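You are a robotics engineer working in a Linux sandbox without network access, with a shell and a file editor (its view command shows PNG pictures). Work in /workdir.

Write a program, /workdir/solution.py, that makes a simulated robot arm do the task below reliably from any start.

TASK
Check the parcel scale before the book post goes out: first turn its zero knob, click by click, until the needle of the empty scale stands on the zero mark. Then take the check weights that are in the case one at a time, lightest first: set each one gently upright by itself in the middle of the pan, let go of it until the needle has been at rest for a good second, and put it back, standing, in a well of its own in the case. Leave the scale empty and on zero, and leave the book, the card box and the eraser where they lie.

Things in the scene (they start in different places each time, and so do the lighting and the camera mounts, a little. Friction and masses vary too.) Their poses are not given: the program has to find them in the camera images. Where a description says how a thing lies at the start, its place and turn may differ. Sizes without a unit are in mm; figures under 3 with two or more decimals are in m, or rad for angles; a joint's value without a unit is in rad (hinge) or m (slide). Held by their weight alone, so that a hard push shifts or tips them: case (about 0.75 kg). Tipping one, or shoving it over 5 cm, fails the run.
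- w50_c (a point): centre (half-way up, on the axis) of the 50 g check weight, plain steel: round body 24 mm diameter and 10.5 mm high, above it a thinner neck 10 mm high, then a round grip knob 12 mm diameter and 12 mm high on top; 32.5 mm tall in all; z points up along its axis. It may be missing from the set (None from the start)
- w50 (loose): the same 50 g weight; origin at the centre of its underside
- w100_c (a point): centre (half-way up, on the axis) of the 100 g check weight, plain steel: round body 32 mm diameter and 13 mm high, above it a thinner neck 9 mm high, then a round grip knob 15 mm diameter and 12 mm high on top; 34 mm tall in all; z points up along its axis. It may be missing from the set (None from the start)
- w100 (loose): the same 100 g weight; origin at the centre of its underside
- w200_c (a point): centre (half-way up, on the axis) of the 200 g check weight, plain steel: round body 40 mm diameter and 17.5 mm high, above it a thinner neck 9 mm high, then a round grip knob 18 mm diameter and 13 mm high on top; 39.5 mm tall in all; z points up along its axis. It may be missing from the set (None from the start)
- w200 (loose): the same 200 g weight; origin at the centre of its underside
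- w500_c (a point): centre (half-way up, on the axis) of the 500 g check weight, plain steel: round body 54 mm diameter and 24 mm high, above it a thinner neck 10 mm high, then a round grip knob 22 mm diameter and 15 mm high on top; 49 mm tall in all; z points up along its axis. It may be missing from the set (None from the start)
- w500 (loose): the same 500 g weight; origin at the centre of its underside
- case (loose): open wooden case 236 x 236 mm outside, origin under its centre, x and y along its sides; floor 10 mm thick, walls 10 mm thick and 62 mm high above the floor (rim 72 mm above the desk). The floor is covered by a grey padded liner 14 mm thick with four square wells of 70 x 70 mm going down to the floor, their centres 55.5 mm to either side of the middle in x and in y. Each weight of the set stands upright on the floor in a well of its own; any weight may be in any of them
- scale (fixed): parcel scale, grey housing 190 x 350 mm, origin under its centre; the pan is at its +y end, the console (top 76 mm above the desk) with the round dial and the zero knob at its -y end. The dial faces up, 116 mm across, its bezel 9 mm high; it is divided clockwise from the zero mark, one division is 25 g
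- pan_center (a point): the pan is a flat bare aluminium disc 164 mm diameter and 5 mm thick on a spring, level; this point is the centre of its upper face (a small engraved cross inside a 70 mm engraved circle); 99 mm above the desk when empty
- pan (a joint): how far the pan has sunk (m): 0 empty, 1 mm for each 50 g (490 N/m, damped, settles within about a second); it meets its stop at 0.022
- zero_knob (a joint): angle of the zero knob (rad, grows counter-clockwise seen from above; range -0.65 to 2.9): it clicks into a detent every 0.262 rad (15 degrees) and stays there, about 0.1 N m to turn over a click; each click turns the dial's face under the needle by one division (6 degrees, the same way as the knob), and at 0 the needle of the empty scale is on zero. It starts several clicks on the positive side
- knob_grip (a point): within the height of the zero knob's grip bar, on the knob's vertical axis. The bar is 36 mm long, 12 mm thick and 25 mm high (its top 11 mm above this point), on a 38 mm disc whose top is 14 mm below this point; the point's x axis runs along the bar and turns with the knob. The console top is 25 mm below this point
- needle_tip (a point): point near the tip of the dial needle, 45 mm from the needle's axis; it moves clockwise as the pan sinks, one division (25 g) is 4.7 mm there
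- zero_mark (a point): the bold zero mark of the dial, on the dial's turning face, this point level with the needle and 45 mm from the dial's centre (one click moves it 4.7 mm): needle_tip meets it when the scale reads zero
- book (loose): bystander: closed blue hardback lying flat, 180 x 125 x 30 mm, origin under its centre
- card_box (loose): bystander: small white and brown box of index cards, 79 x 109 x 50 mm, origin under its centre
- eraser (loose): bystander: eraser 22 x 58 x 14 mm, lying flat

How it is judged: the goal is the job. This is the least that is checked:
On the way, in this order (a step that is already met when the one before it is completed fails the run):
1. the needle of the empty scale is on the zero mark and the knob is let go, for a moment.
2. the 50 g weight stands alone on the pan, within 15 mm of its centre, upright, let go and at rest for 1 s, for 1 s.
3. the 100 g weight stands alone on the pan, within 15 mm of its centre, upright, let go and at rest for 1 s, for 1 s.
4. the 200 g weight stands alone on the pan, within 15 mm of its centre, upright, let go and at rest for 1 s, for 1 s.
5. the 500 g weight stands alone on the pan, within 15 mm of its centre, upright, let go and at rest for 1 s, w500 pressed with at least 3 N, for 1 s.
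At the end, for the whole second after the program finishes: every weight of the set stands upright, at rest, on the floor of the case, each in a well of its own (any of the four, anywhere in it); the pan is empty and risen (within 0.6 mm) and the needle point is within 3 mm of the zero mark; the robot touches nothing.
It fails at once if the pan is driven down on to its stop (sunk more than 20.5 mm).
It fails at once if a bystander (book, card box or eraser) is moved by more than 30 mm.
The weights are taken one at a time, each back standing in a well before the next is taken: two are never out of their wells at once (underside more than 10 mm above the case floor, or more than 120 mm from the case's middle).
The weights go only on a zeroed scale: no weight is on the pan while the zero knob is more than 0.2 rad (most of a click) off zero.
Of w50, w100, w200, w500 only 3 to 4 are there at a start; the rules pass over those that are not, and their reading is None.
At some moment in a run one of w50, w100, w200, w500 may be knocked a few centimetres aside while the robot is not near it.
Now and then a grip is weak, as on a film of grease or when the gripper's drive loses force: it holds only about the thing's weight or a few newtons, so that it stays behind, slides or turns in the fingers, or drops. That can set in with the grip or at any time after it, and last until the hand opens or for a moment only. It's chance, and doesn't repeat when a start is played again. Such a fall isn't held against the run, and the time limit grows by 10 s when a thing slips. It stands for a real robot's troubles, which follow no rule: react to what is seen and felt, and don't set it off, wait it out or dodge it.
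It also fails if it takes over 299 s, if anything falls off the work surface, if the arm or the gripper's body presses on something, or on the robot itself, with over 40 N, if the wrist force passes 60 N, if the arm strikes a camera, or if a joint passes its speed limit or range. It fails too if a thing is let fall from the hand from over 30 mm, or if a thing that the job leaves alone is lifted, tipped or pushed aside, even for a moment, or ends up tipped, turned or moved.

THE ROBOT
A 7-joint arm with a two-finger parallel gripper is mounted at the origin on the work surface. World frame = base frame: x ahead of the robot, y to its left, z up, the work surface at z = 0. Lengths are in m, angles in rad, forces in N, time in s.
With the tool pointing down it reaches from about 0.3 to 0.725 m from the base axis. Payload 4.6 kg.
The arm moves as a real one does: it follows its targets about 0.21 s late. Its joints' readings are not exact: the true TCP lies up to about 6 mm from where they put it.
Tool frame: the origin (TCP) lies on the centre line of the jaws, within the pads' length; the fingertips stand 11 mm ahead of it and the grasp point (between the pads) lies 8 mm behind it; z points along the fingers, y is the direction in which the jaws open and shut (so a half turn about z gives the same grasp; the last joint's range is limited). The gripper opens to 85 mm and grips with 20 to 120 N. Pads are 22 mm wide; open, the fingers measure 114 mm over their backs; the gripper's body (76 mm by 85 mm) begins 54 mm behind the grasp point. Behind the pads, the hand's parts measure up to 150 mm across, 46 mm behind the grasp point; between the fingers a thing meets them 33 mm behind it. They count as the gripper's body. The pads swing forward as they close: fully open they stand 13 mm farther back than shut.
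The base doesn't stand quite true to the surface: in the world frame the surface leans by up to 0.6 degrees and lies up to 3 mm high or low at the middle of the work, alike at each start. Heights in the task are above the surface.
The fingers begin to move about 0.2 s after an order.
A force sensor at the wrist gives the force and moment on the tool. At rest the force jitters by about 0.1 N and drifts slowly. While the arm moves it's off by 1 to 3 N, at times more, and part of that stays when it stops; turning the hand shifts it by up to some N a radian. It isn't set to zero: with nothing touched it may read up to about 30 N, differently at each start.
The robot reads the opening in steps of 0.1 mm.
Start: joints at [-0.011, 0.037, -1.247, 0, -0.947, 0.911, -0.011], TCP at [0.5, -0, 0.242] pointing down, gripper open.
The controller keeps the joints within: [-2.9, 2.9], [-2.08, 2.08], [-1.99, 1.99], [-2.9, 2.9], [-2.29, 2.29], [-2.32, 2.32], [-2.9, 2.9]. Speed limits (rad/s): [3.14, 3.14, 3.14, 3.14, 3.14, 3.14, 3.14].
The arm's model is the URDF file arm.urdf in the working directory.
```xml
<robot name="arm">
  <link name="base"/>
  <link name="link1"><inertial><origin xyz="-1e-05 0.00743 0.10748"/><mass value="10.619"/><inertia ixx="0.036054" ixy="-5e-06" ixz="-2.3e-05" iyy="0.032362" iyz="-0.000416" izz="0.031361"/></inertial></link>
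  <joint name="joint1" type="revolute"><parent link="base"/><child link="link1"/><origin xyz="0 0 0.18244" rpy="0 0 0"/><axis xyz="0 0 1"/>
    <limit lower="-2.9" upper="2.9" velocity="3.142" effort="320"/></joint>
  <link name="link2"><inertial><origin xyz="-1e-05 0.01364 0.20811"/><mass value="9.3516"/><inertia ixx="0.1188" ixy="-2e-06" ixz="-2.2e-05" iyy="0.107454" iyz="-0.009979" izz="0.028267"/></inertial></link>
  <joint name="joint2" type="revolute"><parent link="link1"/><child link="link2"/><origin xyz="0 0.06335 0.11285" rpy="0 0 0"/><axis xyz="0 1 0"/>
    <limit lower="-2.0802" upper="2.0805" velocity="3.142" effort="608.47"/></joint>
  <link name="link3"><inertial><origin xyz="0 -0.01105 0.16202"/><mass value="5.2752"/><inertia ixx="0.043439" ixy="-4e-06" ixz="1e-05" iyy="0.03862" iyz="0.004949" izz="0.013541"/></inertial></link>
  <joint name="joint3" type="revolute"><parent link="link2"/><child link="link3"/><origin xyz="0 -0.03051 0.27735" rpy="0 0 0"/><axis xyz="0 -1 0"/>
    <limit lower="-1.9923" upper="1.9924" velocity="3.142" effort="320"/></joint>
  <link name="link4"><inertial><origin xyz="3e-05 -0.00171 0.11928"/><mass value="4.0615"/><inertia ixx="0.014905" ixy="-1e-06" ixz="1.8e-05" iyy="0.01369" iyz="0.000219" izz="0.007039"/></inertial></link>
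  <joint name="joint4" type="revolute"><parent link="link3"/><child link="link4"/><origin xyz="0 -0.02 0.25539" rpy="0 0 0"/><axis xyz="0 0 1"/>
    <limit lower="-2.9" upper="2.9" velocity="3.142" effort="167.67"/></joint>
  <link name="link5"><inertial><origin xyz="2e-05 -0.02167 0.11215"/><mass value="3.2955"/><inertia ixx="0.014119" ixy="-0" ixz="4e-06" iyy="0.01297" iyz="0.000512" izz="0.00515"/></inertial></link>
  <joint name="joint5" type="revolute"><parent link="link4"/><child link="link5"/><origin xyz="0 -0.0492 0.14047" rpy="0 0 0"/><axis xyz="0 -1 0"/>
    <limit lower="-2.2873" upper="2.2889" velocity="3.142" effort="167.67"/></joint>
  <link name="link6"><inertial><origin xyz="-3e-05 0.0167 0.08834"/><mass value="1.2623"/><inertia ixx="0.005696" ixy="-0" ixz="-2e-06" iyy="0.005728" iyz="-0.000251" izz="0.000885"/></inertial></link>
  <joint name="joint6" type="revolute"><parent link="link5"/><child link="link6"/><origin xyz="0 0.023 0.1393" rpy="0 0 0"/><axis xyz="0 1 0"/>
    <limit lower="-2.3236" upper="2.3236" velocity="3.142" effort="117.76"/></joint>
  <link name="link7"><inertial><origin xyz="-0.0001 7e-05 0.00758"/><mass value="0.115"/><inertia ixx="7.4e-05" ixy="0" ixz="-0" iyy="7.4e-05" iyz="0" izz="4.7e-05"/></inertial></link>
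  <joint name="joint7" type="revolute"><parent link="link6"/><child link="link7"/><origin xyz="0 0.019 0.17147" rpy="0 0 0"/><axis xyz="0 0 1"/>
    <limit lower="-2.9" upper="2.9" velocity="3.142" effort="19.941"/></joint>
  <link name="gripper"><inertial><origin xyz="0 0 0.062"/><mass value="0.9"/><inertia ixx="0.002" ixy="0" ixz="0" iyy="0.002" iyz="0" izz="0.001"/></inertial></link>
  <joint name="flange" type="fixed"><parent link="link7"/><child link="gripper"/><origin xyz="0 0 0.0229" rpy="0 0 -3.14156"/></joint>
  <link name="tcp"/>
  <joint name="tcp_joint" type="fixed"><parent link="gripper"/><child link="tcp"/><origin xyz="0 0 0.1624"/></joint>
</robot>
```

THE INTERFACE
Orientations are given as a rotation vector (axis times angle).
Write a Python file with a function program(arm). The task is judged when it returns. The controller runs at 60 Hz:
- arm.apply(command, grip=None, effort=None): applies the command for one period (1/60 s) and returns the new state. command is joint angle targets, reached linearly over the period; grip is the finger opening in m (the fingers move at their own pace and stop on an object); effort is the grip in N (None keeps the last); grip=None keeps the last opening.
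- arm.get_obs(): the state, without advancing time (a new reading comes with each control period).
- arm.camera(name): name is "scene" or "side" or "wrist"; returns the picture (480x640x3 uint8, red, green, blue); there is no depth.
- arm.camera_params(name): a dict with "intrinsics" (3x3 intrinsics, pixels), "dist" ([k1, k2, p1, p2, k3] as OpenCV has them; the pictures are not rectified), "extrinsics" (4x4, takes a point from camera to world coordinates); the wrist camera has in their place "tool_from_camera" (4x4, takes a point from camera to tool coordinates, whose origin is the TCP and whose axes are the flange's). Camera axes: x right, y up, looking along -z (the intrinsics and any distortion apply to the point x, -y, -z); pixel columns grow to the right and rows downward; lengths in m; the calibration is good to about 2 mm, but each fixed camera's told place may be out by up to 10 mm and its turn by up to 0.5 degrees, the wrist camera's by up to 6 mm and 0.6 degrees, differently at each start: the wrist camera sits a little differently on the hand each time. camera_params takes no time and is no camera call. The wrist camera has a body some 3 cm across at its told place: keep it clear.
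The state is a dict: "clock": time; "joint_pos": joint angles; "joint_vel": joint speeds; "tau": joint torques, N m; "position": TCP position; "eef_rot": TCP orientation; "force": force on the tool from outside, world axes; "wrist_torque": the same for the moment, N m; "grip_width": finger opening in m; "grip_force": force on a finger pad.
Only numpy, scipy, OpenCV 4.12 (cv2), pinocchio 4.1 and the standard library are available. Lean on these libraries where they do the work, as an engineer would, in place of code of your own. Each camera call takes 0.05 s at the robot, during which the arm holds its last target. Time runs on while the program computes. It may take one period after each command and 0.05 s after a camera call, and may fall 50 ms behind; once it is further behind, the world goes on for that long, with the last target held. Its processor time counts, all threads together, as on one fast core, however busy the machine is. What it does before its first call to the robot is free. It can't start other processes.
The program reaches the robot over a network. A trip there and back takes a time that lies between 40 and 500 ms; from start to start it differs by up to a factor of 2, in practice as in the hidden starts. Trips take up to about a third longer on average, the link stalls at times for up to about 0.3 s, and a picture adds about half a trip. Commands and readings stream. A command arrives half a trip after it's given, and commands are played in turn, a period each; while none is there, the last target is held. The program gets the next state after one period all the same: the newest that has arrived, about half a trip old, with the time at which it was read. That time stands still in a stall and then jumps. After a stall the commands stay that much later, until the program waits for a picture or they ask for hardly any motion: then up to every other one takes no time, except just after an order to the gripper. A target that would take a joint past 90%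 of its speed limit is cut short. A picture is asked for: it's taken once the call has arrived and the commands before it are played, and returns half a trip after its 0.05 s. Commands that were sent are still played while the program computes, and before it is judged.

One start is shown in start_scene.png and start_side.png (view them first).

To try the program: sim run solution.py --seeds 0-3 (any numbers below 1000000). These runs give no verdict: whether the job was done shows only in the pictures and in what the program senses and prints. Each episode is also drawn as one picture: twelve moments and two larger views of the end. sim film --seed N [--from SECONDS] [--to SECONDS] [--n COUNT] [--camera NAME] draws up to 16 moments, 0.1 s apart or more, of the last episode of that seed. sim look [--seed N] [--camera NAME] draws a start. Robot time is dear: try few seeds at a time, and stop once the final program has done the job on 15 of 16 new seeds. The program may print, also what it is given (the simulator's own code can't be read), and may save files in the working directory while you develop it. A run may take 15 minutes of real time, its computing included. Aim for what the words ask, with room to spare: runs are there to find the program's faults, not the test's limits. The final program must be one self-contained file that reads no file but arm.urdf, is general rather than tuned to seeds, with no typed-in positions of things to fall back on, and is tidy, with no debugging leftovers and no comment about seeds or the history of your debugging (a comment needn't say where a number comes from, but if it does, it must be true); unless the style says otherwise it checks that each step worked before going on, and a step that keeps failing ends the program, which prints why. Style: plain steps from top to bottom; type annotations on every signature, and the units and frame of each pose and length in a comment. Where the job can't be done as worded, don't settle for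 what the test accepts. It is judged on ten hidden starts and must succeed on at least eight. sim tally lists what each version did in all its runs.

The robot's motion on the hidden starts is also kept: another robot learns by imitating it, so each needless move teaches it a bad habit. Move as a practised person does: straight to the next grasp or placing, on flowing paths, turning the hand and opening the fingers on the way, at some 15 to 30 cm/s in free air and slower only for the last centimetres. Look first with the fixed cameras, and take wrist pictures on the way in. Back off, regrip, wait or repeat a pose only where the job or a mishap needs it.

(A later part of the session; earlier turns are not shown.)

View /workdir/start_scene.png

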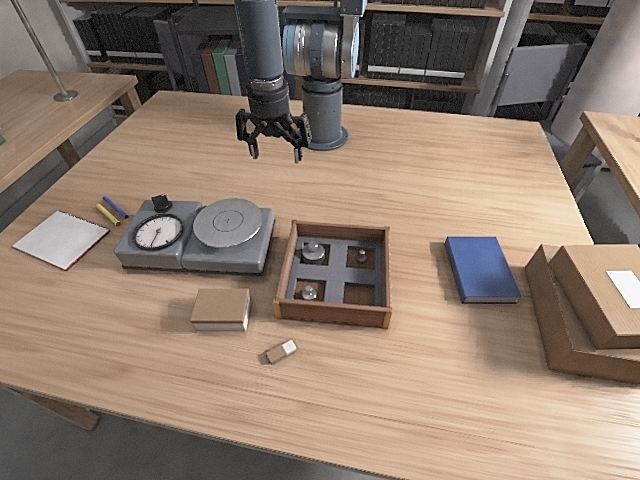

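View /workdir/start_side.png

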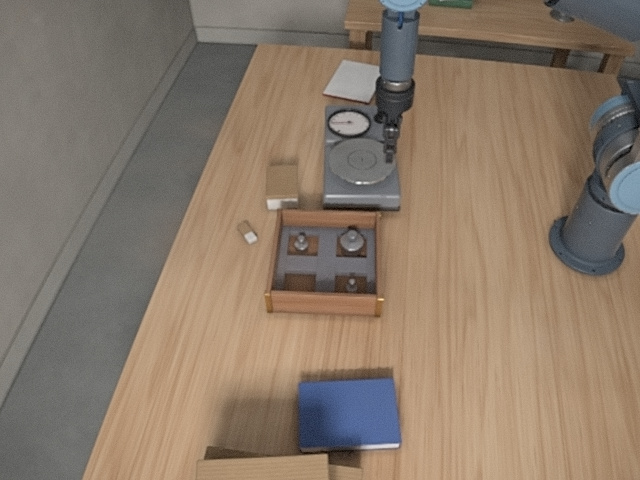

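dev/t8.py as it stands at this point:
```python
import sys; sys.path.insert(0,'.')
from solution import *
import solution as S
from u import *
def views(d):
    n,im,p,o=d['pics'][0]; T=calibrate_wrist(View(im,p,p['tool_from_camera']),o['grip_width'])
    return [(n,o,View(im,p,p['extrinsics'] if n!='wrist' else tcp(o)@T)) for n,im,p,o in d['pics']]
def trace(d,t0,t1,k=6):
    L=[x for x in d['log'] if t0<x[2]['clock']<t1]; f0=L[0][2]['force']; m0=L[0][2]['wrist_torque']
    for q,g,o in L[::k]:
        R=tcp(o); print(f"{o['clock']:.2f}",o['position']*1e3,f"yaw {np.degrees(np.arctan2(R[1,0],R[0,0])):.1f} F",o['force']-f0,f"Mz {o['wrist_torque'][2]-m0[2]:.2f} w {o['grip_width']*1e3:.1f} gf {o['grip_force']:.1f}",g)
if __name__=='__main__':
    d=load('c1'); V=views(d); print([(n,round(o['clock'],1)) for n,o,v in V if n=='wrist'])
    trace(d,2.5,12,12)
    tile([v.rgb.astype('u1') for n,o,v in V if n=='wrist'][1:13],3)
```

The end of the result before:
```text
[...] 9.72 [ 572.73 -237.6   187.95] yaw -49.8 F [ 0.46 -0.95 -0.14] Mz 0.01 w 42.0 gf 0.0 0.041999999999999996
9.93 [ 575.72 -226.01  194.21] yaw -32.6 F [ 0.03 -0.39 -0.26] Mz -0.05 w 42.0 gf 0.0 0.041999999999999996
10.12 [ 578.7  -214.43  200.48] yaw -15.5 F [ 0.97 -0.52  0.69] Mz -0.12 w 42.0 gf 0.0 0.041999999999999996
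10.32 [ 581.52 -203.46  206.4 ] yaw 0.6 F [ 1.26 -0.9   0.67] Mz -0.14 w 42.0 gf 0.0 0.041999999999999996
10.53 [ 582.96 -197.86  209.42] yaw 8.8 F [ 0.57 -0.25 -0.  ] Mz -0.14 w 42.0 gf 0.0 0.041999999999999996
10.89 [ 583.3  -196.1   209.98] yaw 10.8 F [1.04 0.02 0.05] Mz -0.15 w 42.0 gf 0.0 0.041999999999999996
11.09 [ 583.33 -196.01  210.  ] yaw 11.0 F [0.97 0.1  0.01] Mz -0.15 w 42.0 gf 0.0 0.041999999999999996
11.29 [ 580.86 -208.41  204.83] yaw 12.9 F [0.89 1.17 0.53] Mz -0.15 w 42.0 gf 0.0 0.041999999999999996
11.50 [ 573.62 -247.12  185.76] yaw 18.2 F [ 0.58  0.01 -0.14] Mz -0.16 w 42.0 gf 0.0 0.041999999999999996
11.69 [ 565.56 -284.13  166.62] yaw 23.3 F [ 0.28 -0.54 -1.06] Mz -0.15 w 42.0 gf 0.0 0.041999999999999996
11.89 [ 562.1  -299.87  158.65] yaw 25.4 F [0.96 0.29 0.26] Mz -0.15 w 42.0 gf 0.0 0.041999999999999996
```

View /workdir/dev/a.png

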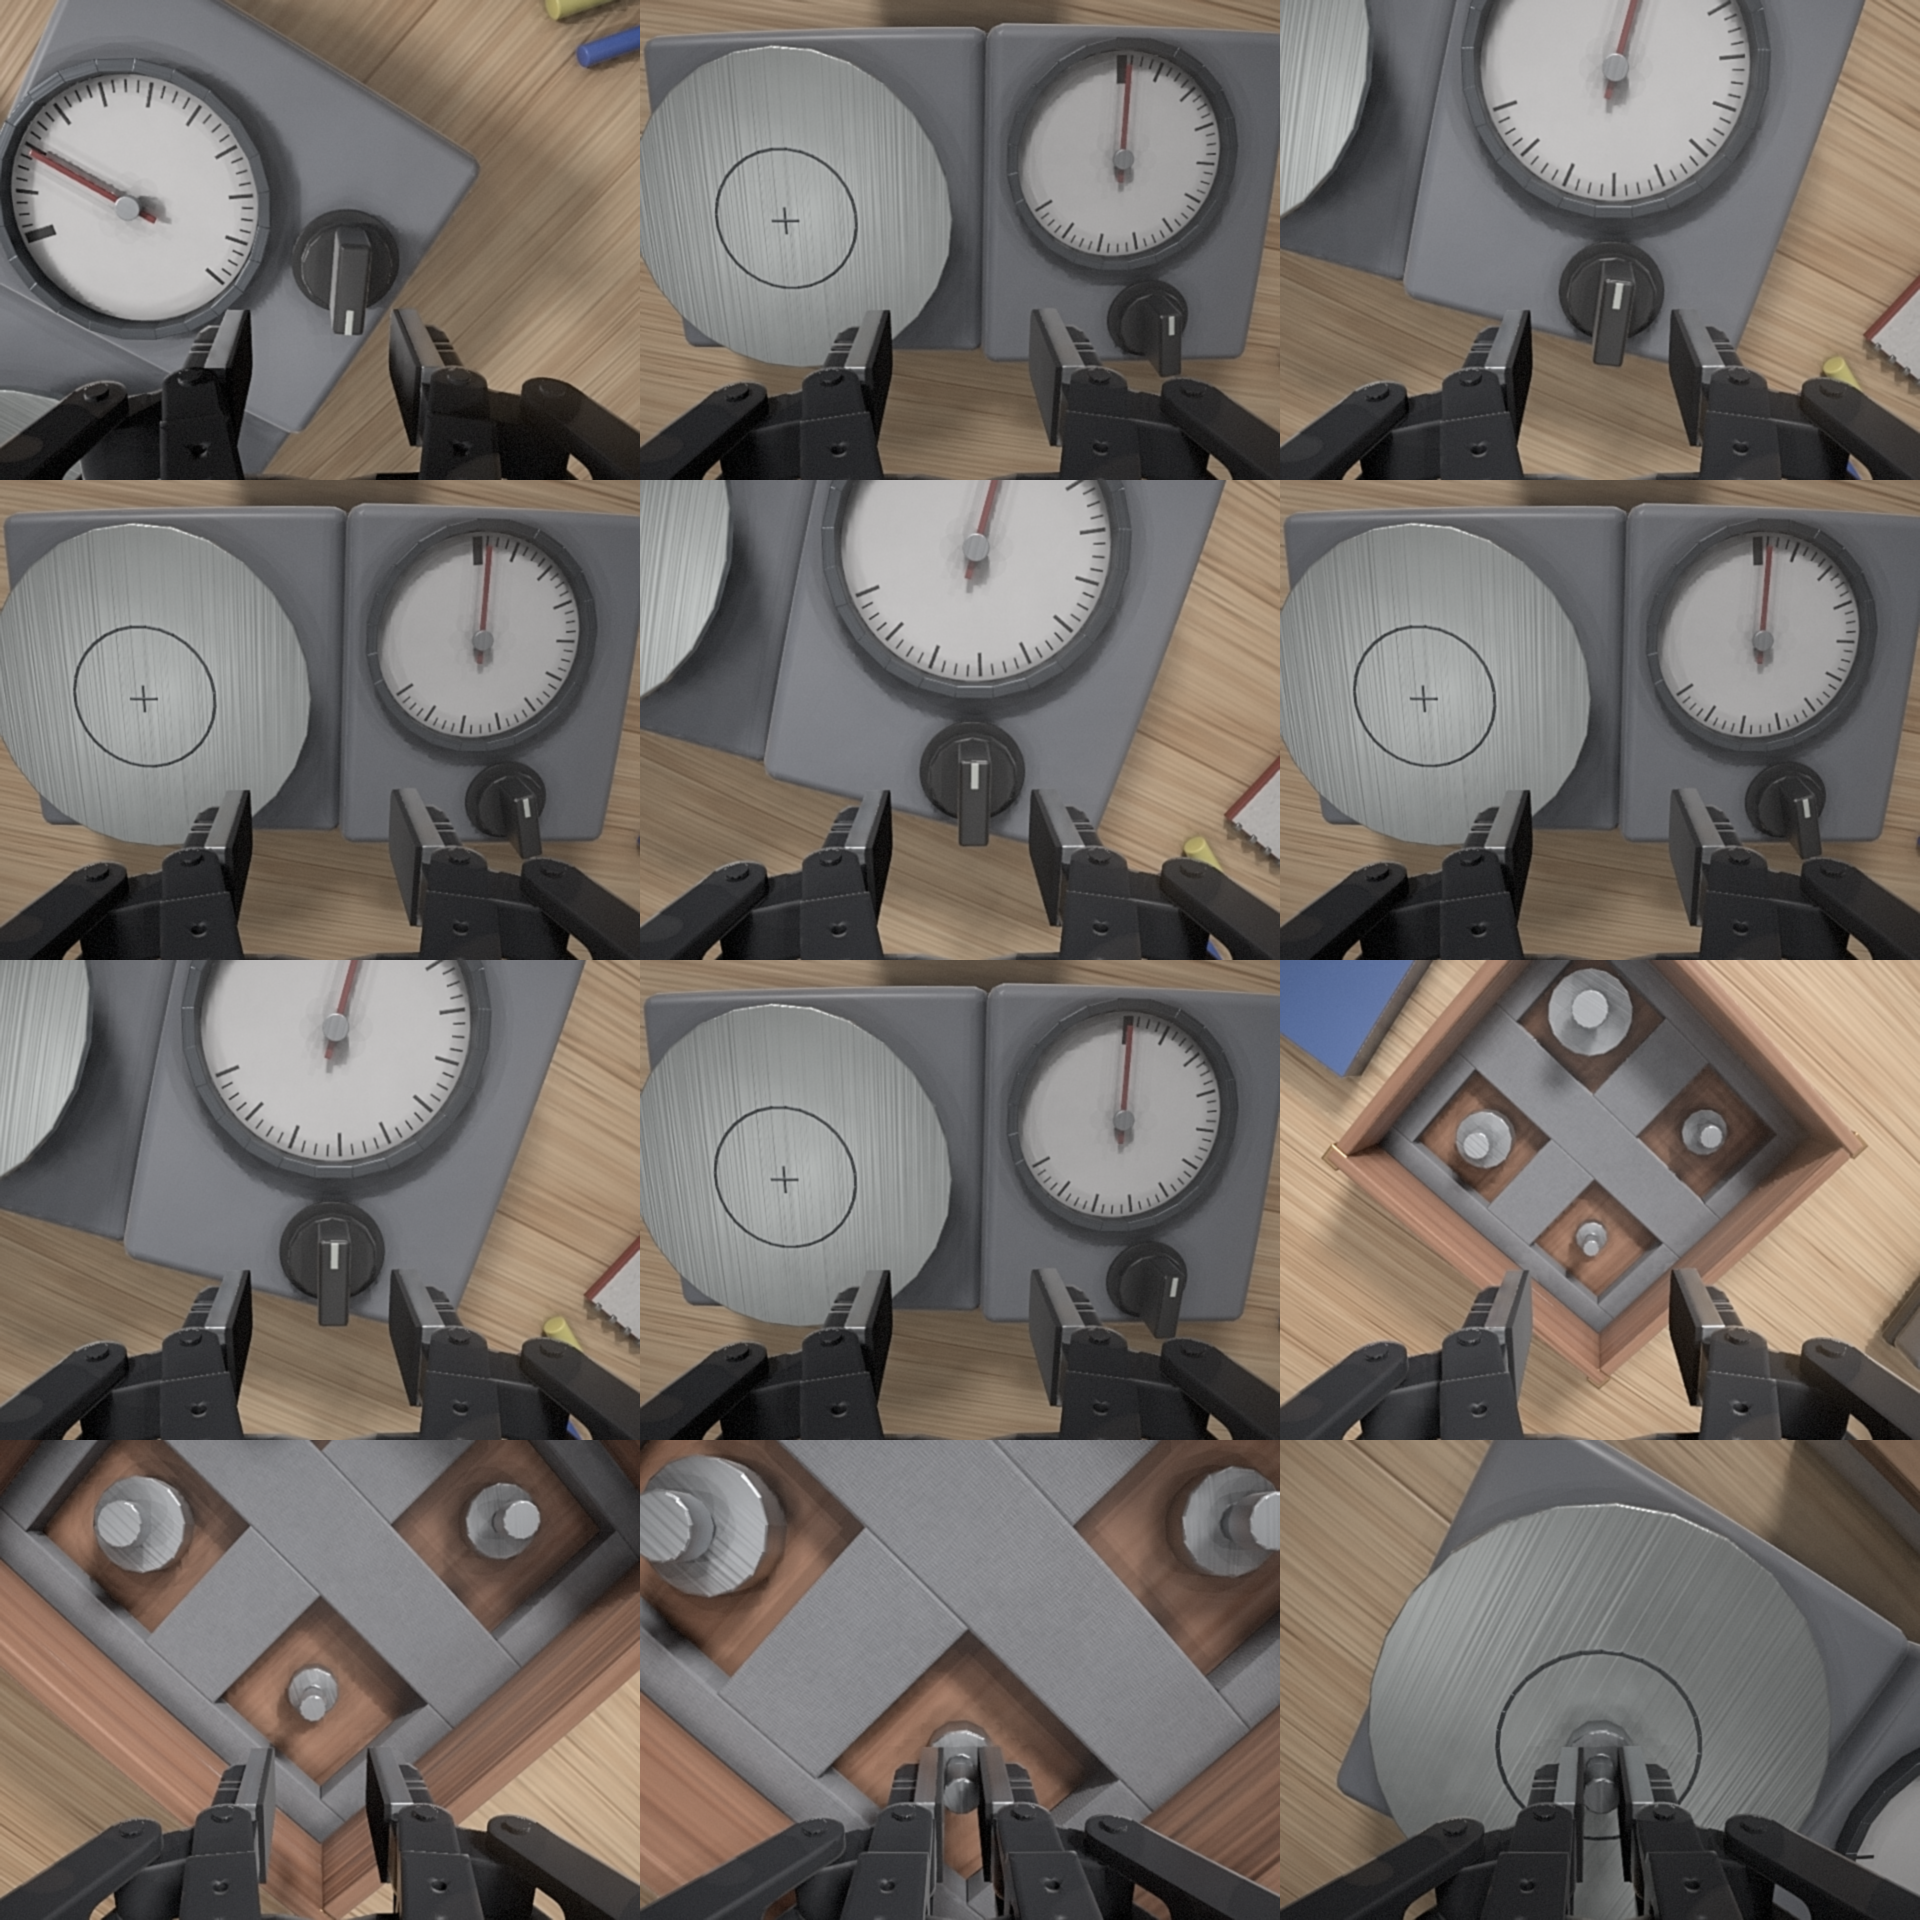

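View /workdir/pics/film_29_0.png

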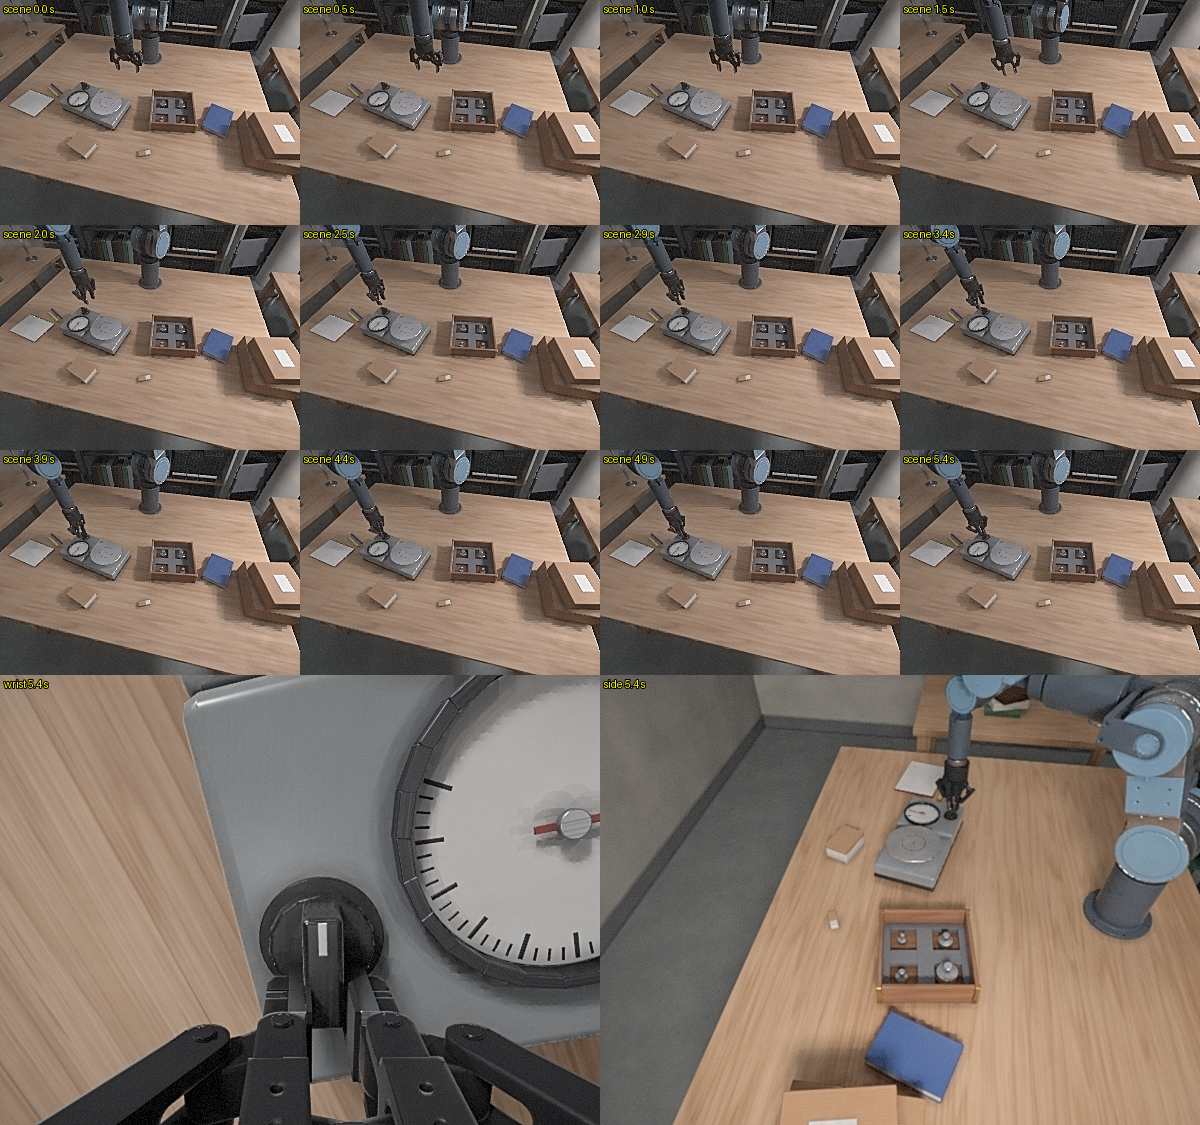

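```bash
cd /workdir; cat > dev/t9.py <<'E'
from t8 import *
def fk(view,near,desk,free):
    places=near+grid(0.06,0.001)
    spot=np.linalg.norm(grid(0.027,0.001),axis=-1)>DISC_RADIUS
    sc=match(view.flat(view.light,places,desk+0.082),spot); xy=peak(sc,places,0.3,'knob')
    def model(v): return silhouette(view,circle(np.r_[v[:2],(v[2] if free else desk)+DISC_Z],DISC_RADIUS,60,-1),DISC_Z-CONSOLE_Z)
    x,sh=fit(view,np.log(view.light+15)*60,model,np.r_[xy,desk],(8,4,3)); return x,sh,model(x)[0],sc.max()
if __name__=='__main__':
  W=[];S_=[]
  for s in range(4):
    d=load(f'a{s}'); d={'pics':[('wrist',*d['w0']),('scene',*d['scene']),('wrist',*d['k2']),('wrist',*d['k1'])]}; V=views(d); S_.append((V[0][2],V[1][2],[V[2][2],V[3][2]]))
  V=views(load('c1')); w=[v for n,o,v in V if n=='wrist']; S_.append((w[0],V[1][2],[w[1],w[3],w[5],w[7]]))
  for w0,sc,L in S_:
    dial=find_dial(sc,REACH_CENTRE,REACH_HALF,0); pr=find_pan_roughly(sc,dial[:2],0.2); pan=find_pan(w0,pr); k=find_knob_roughly(sc,dial)+pan[:2]-pr; print('pan',pan*1e3,(pan[:2]-pr)*1e3,k*1e3)
    for v in L:
        x,sh,P,m=fk(v,k,0.003,False); y,sh2,_,_=fk(v,k,0.003,True); print(x*1e3,y*1e3,np.array([sh,sh2,m])); W.append(draw(v,[P],3,75))
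  tile(W,4)
  for s in range(16):
    d=load(f's{s}'); V=views({'pics':[('wrist',*d['wrist'],d['obs']),('scene',*d['scene'],None)]}); sc=V[1][2]
    dial=find_dial(sc,REACH_CENTRE,REACH_HALF,0); pr=find_pan_roughly(sc,dial[:2],0.2)
    try: pan=find_pan(V[0][2],pr); print(s,pan*1e3,(pan[:2]-pr)*1e3)
    except Failure as e: print(s,e)
E
python3 dev/t9.py
```

View /workdir/dev/a.png

```text
pan [ 600.52 -107.59  102.5 ] [15.75  5.51] [ 503.02 -282.59]
[ 501.63 -287.51    3.  ] [ 506.41 -285.     21.08] [0.47 0.58 0.69]
[ 503.21 -286.39    3.  ] [ 504.97 -286.48    8.59] [0.35 0.37 0.71]
pan [ 581.72 -109.76  102.85] [-1.99  0.73] [ 560.22 -302.76]
[ 566.76 -305.41    3.  ] [ 567.04 -305.43    3.8 ] [0.23 0.27 0.54]
[ 563.82 -304.45    3.  ] [ 567.64 -302.17   11.81] [0.18 0.25 0.62]
pan [ 578.43 -106.38  104.34] [  4.07 -12.03] [ 492.93 -278.38]
[ 485.17 -288.68    3.  ] [ 483.84 -289.66   -2.2 ] [0.43 0.47 0.61]
[ 485.48 -289.38    3.  ] [ 490.58 -286.88   14.31] [0.55 0.57 0.53]
pan [ 550.7  -107.41  102.22] [ 0.95 -2.25] [ 501.2  -301.91]
[ 496.55 -312.67    3.  ] [ 492.88 -316.01  -14.25] [0.25 0.3  0.63]
[ 499.47 -303.88    3.  ] [ 496.06 -304.31   -5.28] [0.37 0.4  0.54]
pan [ 581.7  -109.78  102.82] [-1.89  0.85] [ 560.2  -302.78]
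[ 545.02 -322.99    3.  ] [ 541.51 -319.25   -9.62] [0.15 0.18 0.54]
[ 573.96 -303.27    3.  ] [ 569.49 -305.02  -20.8 ] [0.13 0.2  0.39]
[ 541.41 -316.51    3.  ] [ 534.41 -322.28  -13.5 ] [0.18 0.27 0.39]
[ 542.14 -316.42    3.  ] [ 535.03 -322.13  -12.37] [0.18 0.25 0.39]
0 [ 600.51 -107.6   102.41] [15.74  5.49]
1 [ 581.7  -109.78  102.75] [-2.01  0.72]
2 [ 578.39 -106.36  104.29] [  4.03 -12.01]
3 [ 550.68 -107.4   102.19] [ 0.94 -2.24]
4 [615.16 -95.37 103.89] [15.81  5.96]
5 [581.9  -70.39 103.44] [6.39 6.58]
6 [ 582.83 -102.3   103.09] [-0.86  0.85]
7 [ 563.29 -109.31  103.22] [14.12 -5.06]
8 [585.66 -70.97 103.9 ] [-4.38  0.42]
9 [ 588.56 -105.9   104.79] [ 9.7  -5.06]
10 [ 613.84 -110.22  103.16] [ 3.97 -8.63]
11 [562.27 -87.09 103.97] [8.57 4.11]
12 [ 613.79 -100.87  103.48] [ 0.93 -3.05]
13 [606.29 -77.77 105.19] [10.34 -3.  ]
14 [ 592.12 -106.73  103.4 ] [ 2.84 -6.97]
15 [601.89 -80.51 102.45] [ 2.62 -4.47]
```

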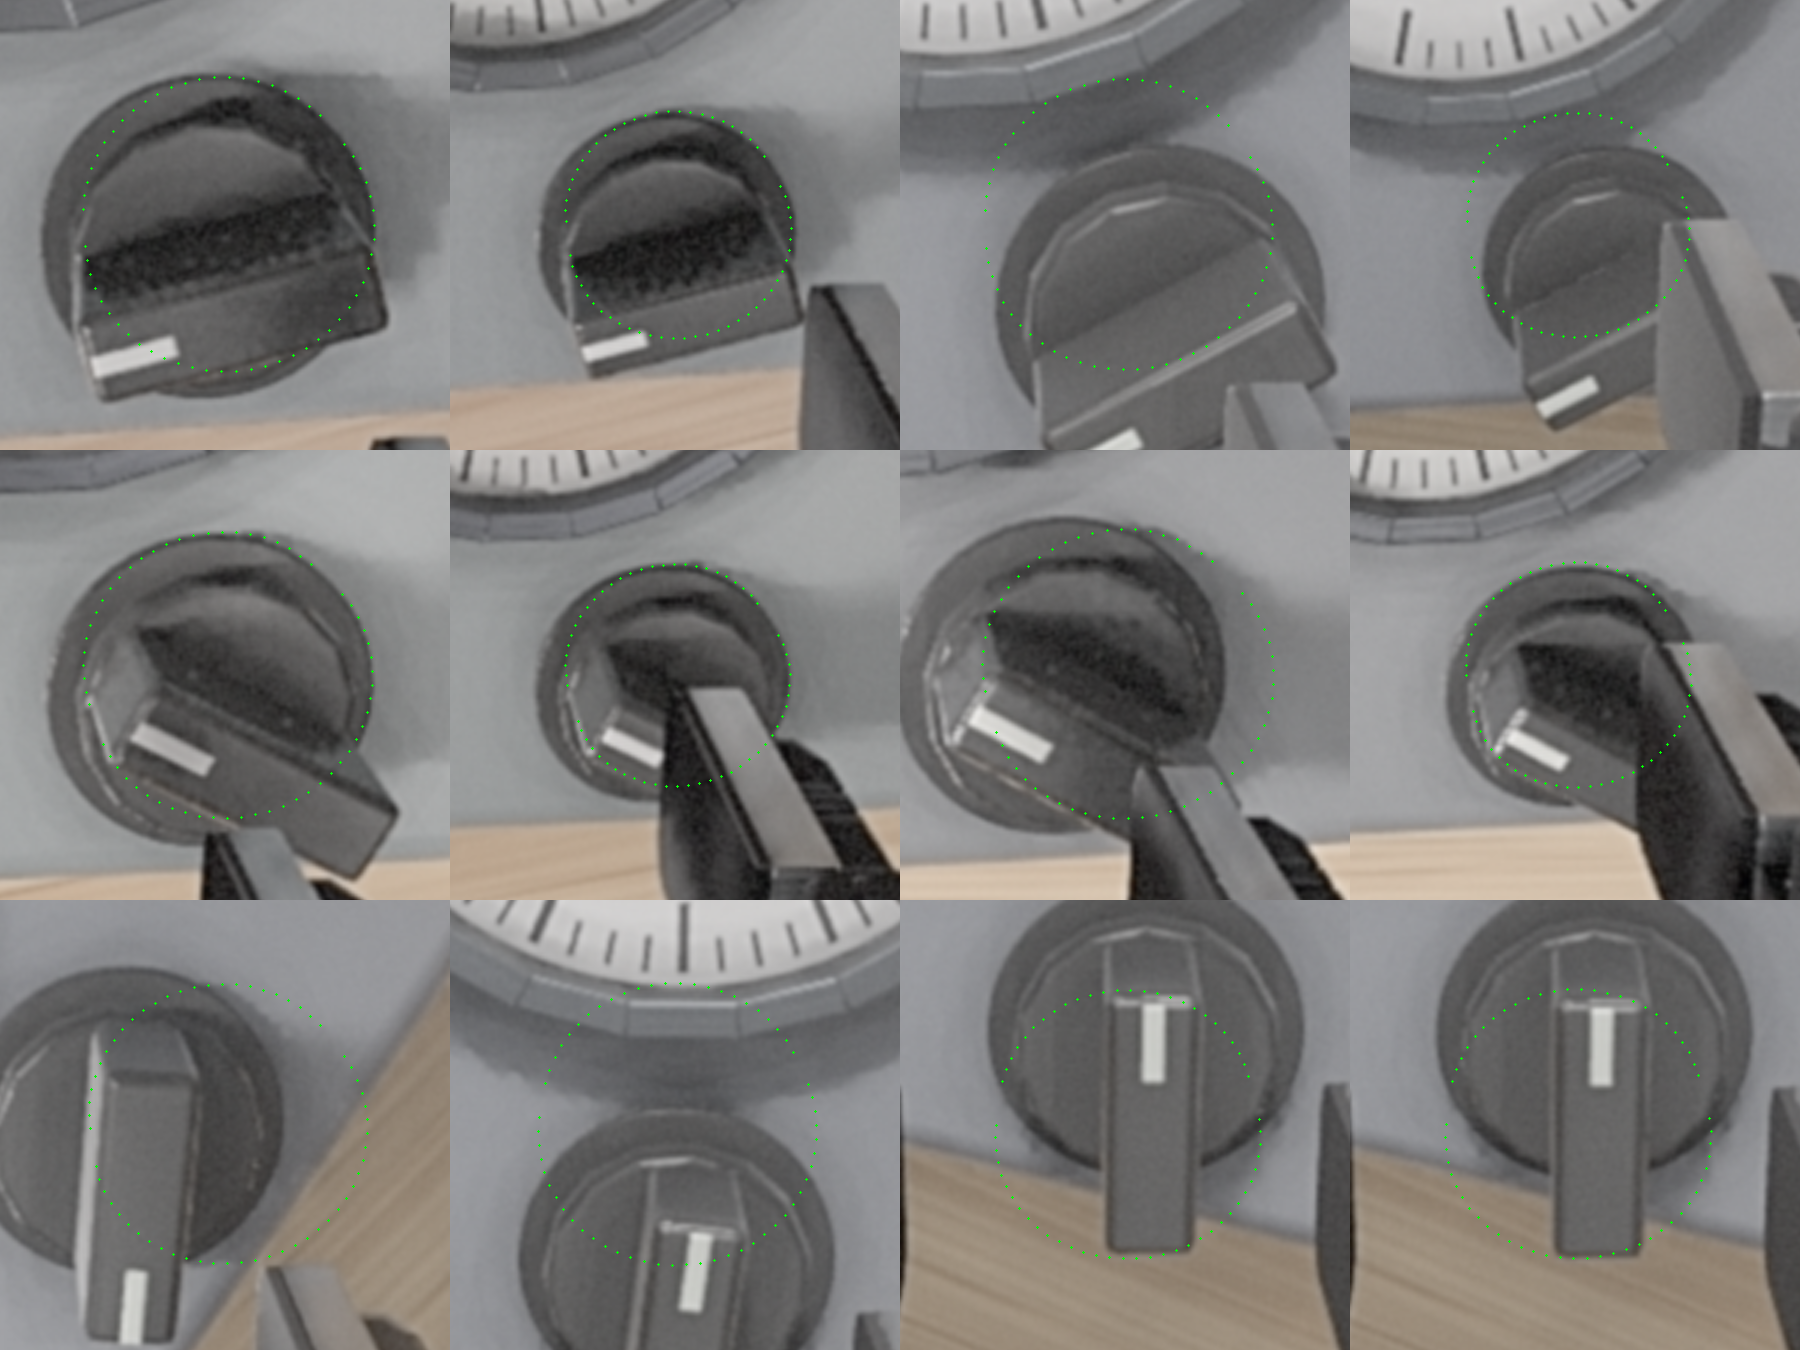

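```bash
cd /workdir; python3 - <<'E'
s=open('dev/t9.py').read()
a=s.index('def fk');b=s.index('if __name')
s=s[:a]+'''def fk(view,near,desk,free):
    ch=np.log(view.light+15)*60
    def model(v): return circle(np.r_[v[:2],desk+CONSOLE_Z+0.0005],v[2] if free else 0.022,60,-1)
    shifts=at_height(grid(0.03,0.0007).reshape(-1,2),0)
    sc=edge_scores(view,ch,model(np.r_[near,0.022]),shifts); xy=near+shifts[sc.argmax(),:2]
    x,sh=fit(view,ch,model,np.r_[xy,0.022],(4,2)); return x,sh,model(x)[0],sc.max()
'''+s[b:s.index('  for s in range(16)')]
open('dev/t9.py','w').write(s)
E
python3 dev/t9.py
```

View /workdir/dev/a.png

```text
pan [ 600.52 -107.59  102.5 ] [15.75  5.51] [ 503.02 -282.59]
[ 500.01 -284.49   22.  ] [ 499.36 -284.64   22.59] [0.48 0.72 0.47]
[ 500.66 -284.18   22.  ] [ 499.28 -284.04   23.09] [0.5  0.63 0.55]
pan [ 581.72 -109.76  102.85] [-1.99  0.73] [ 560.22 -302.76]
[ 553.4  -311.42   22.  ] [ 553.36 -311.64   22.25] [0.4  0.4  0.32]
[ 555.89 -311.8    22.  ] [ 554.64 -312.37   23.03] [0.45 0.57 0.37]
pan [ 578.43 -106.38  104.34] [  4.07 -12.03] [ 492.93 -278.38]
[ 482.67 -286.81   22.  ] [ 482.71 -286.8    21.98] [0.53 0.53 0.49]
[ 483.3 -287.2   22. ] [ 481.68 -287.09   23.26] [0.55 0.72 0.51]
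pan [ 550.7  -107.41  102.22] [ 0.95 -2.25] [ 501.2  -301.91]
[ 493.01 -303.46   22.  ] [ 492.99 -303.37   21.94] [0.5  0.5  0.49]
[ 493.15 -303.3    22.  ] [ 493.13 -302.67   21.48] [0.47 0.5  0.53]
pan [ 581.7  -109.78  102.82] [-1.89  0.85] [ 560.2  -302.78]
[ 555.35 -313.8    22.  ] [ 554.54 -312.5    23.37] [0.42 0.57 0.37]
[ 553.57 -311.94   22.  ] [ 553.41 -313.     22.84] [0.42 0.43 0.41]
[ 553.44 -312.2    22.  ] [ 553.34 -312.45   22.24] [0.45 0.45 0.41]
[ 553.36 -312.14   22.  ] [ 553.33 -312.63   22.43] [0.42 0.43 0.41]
```

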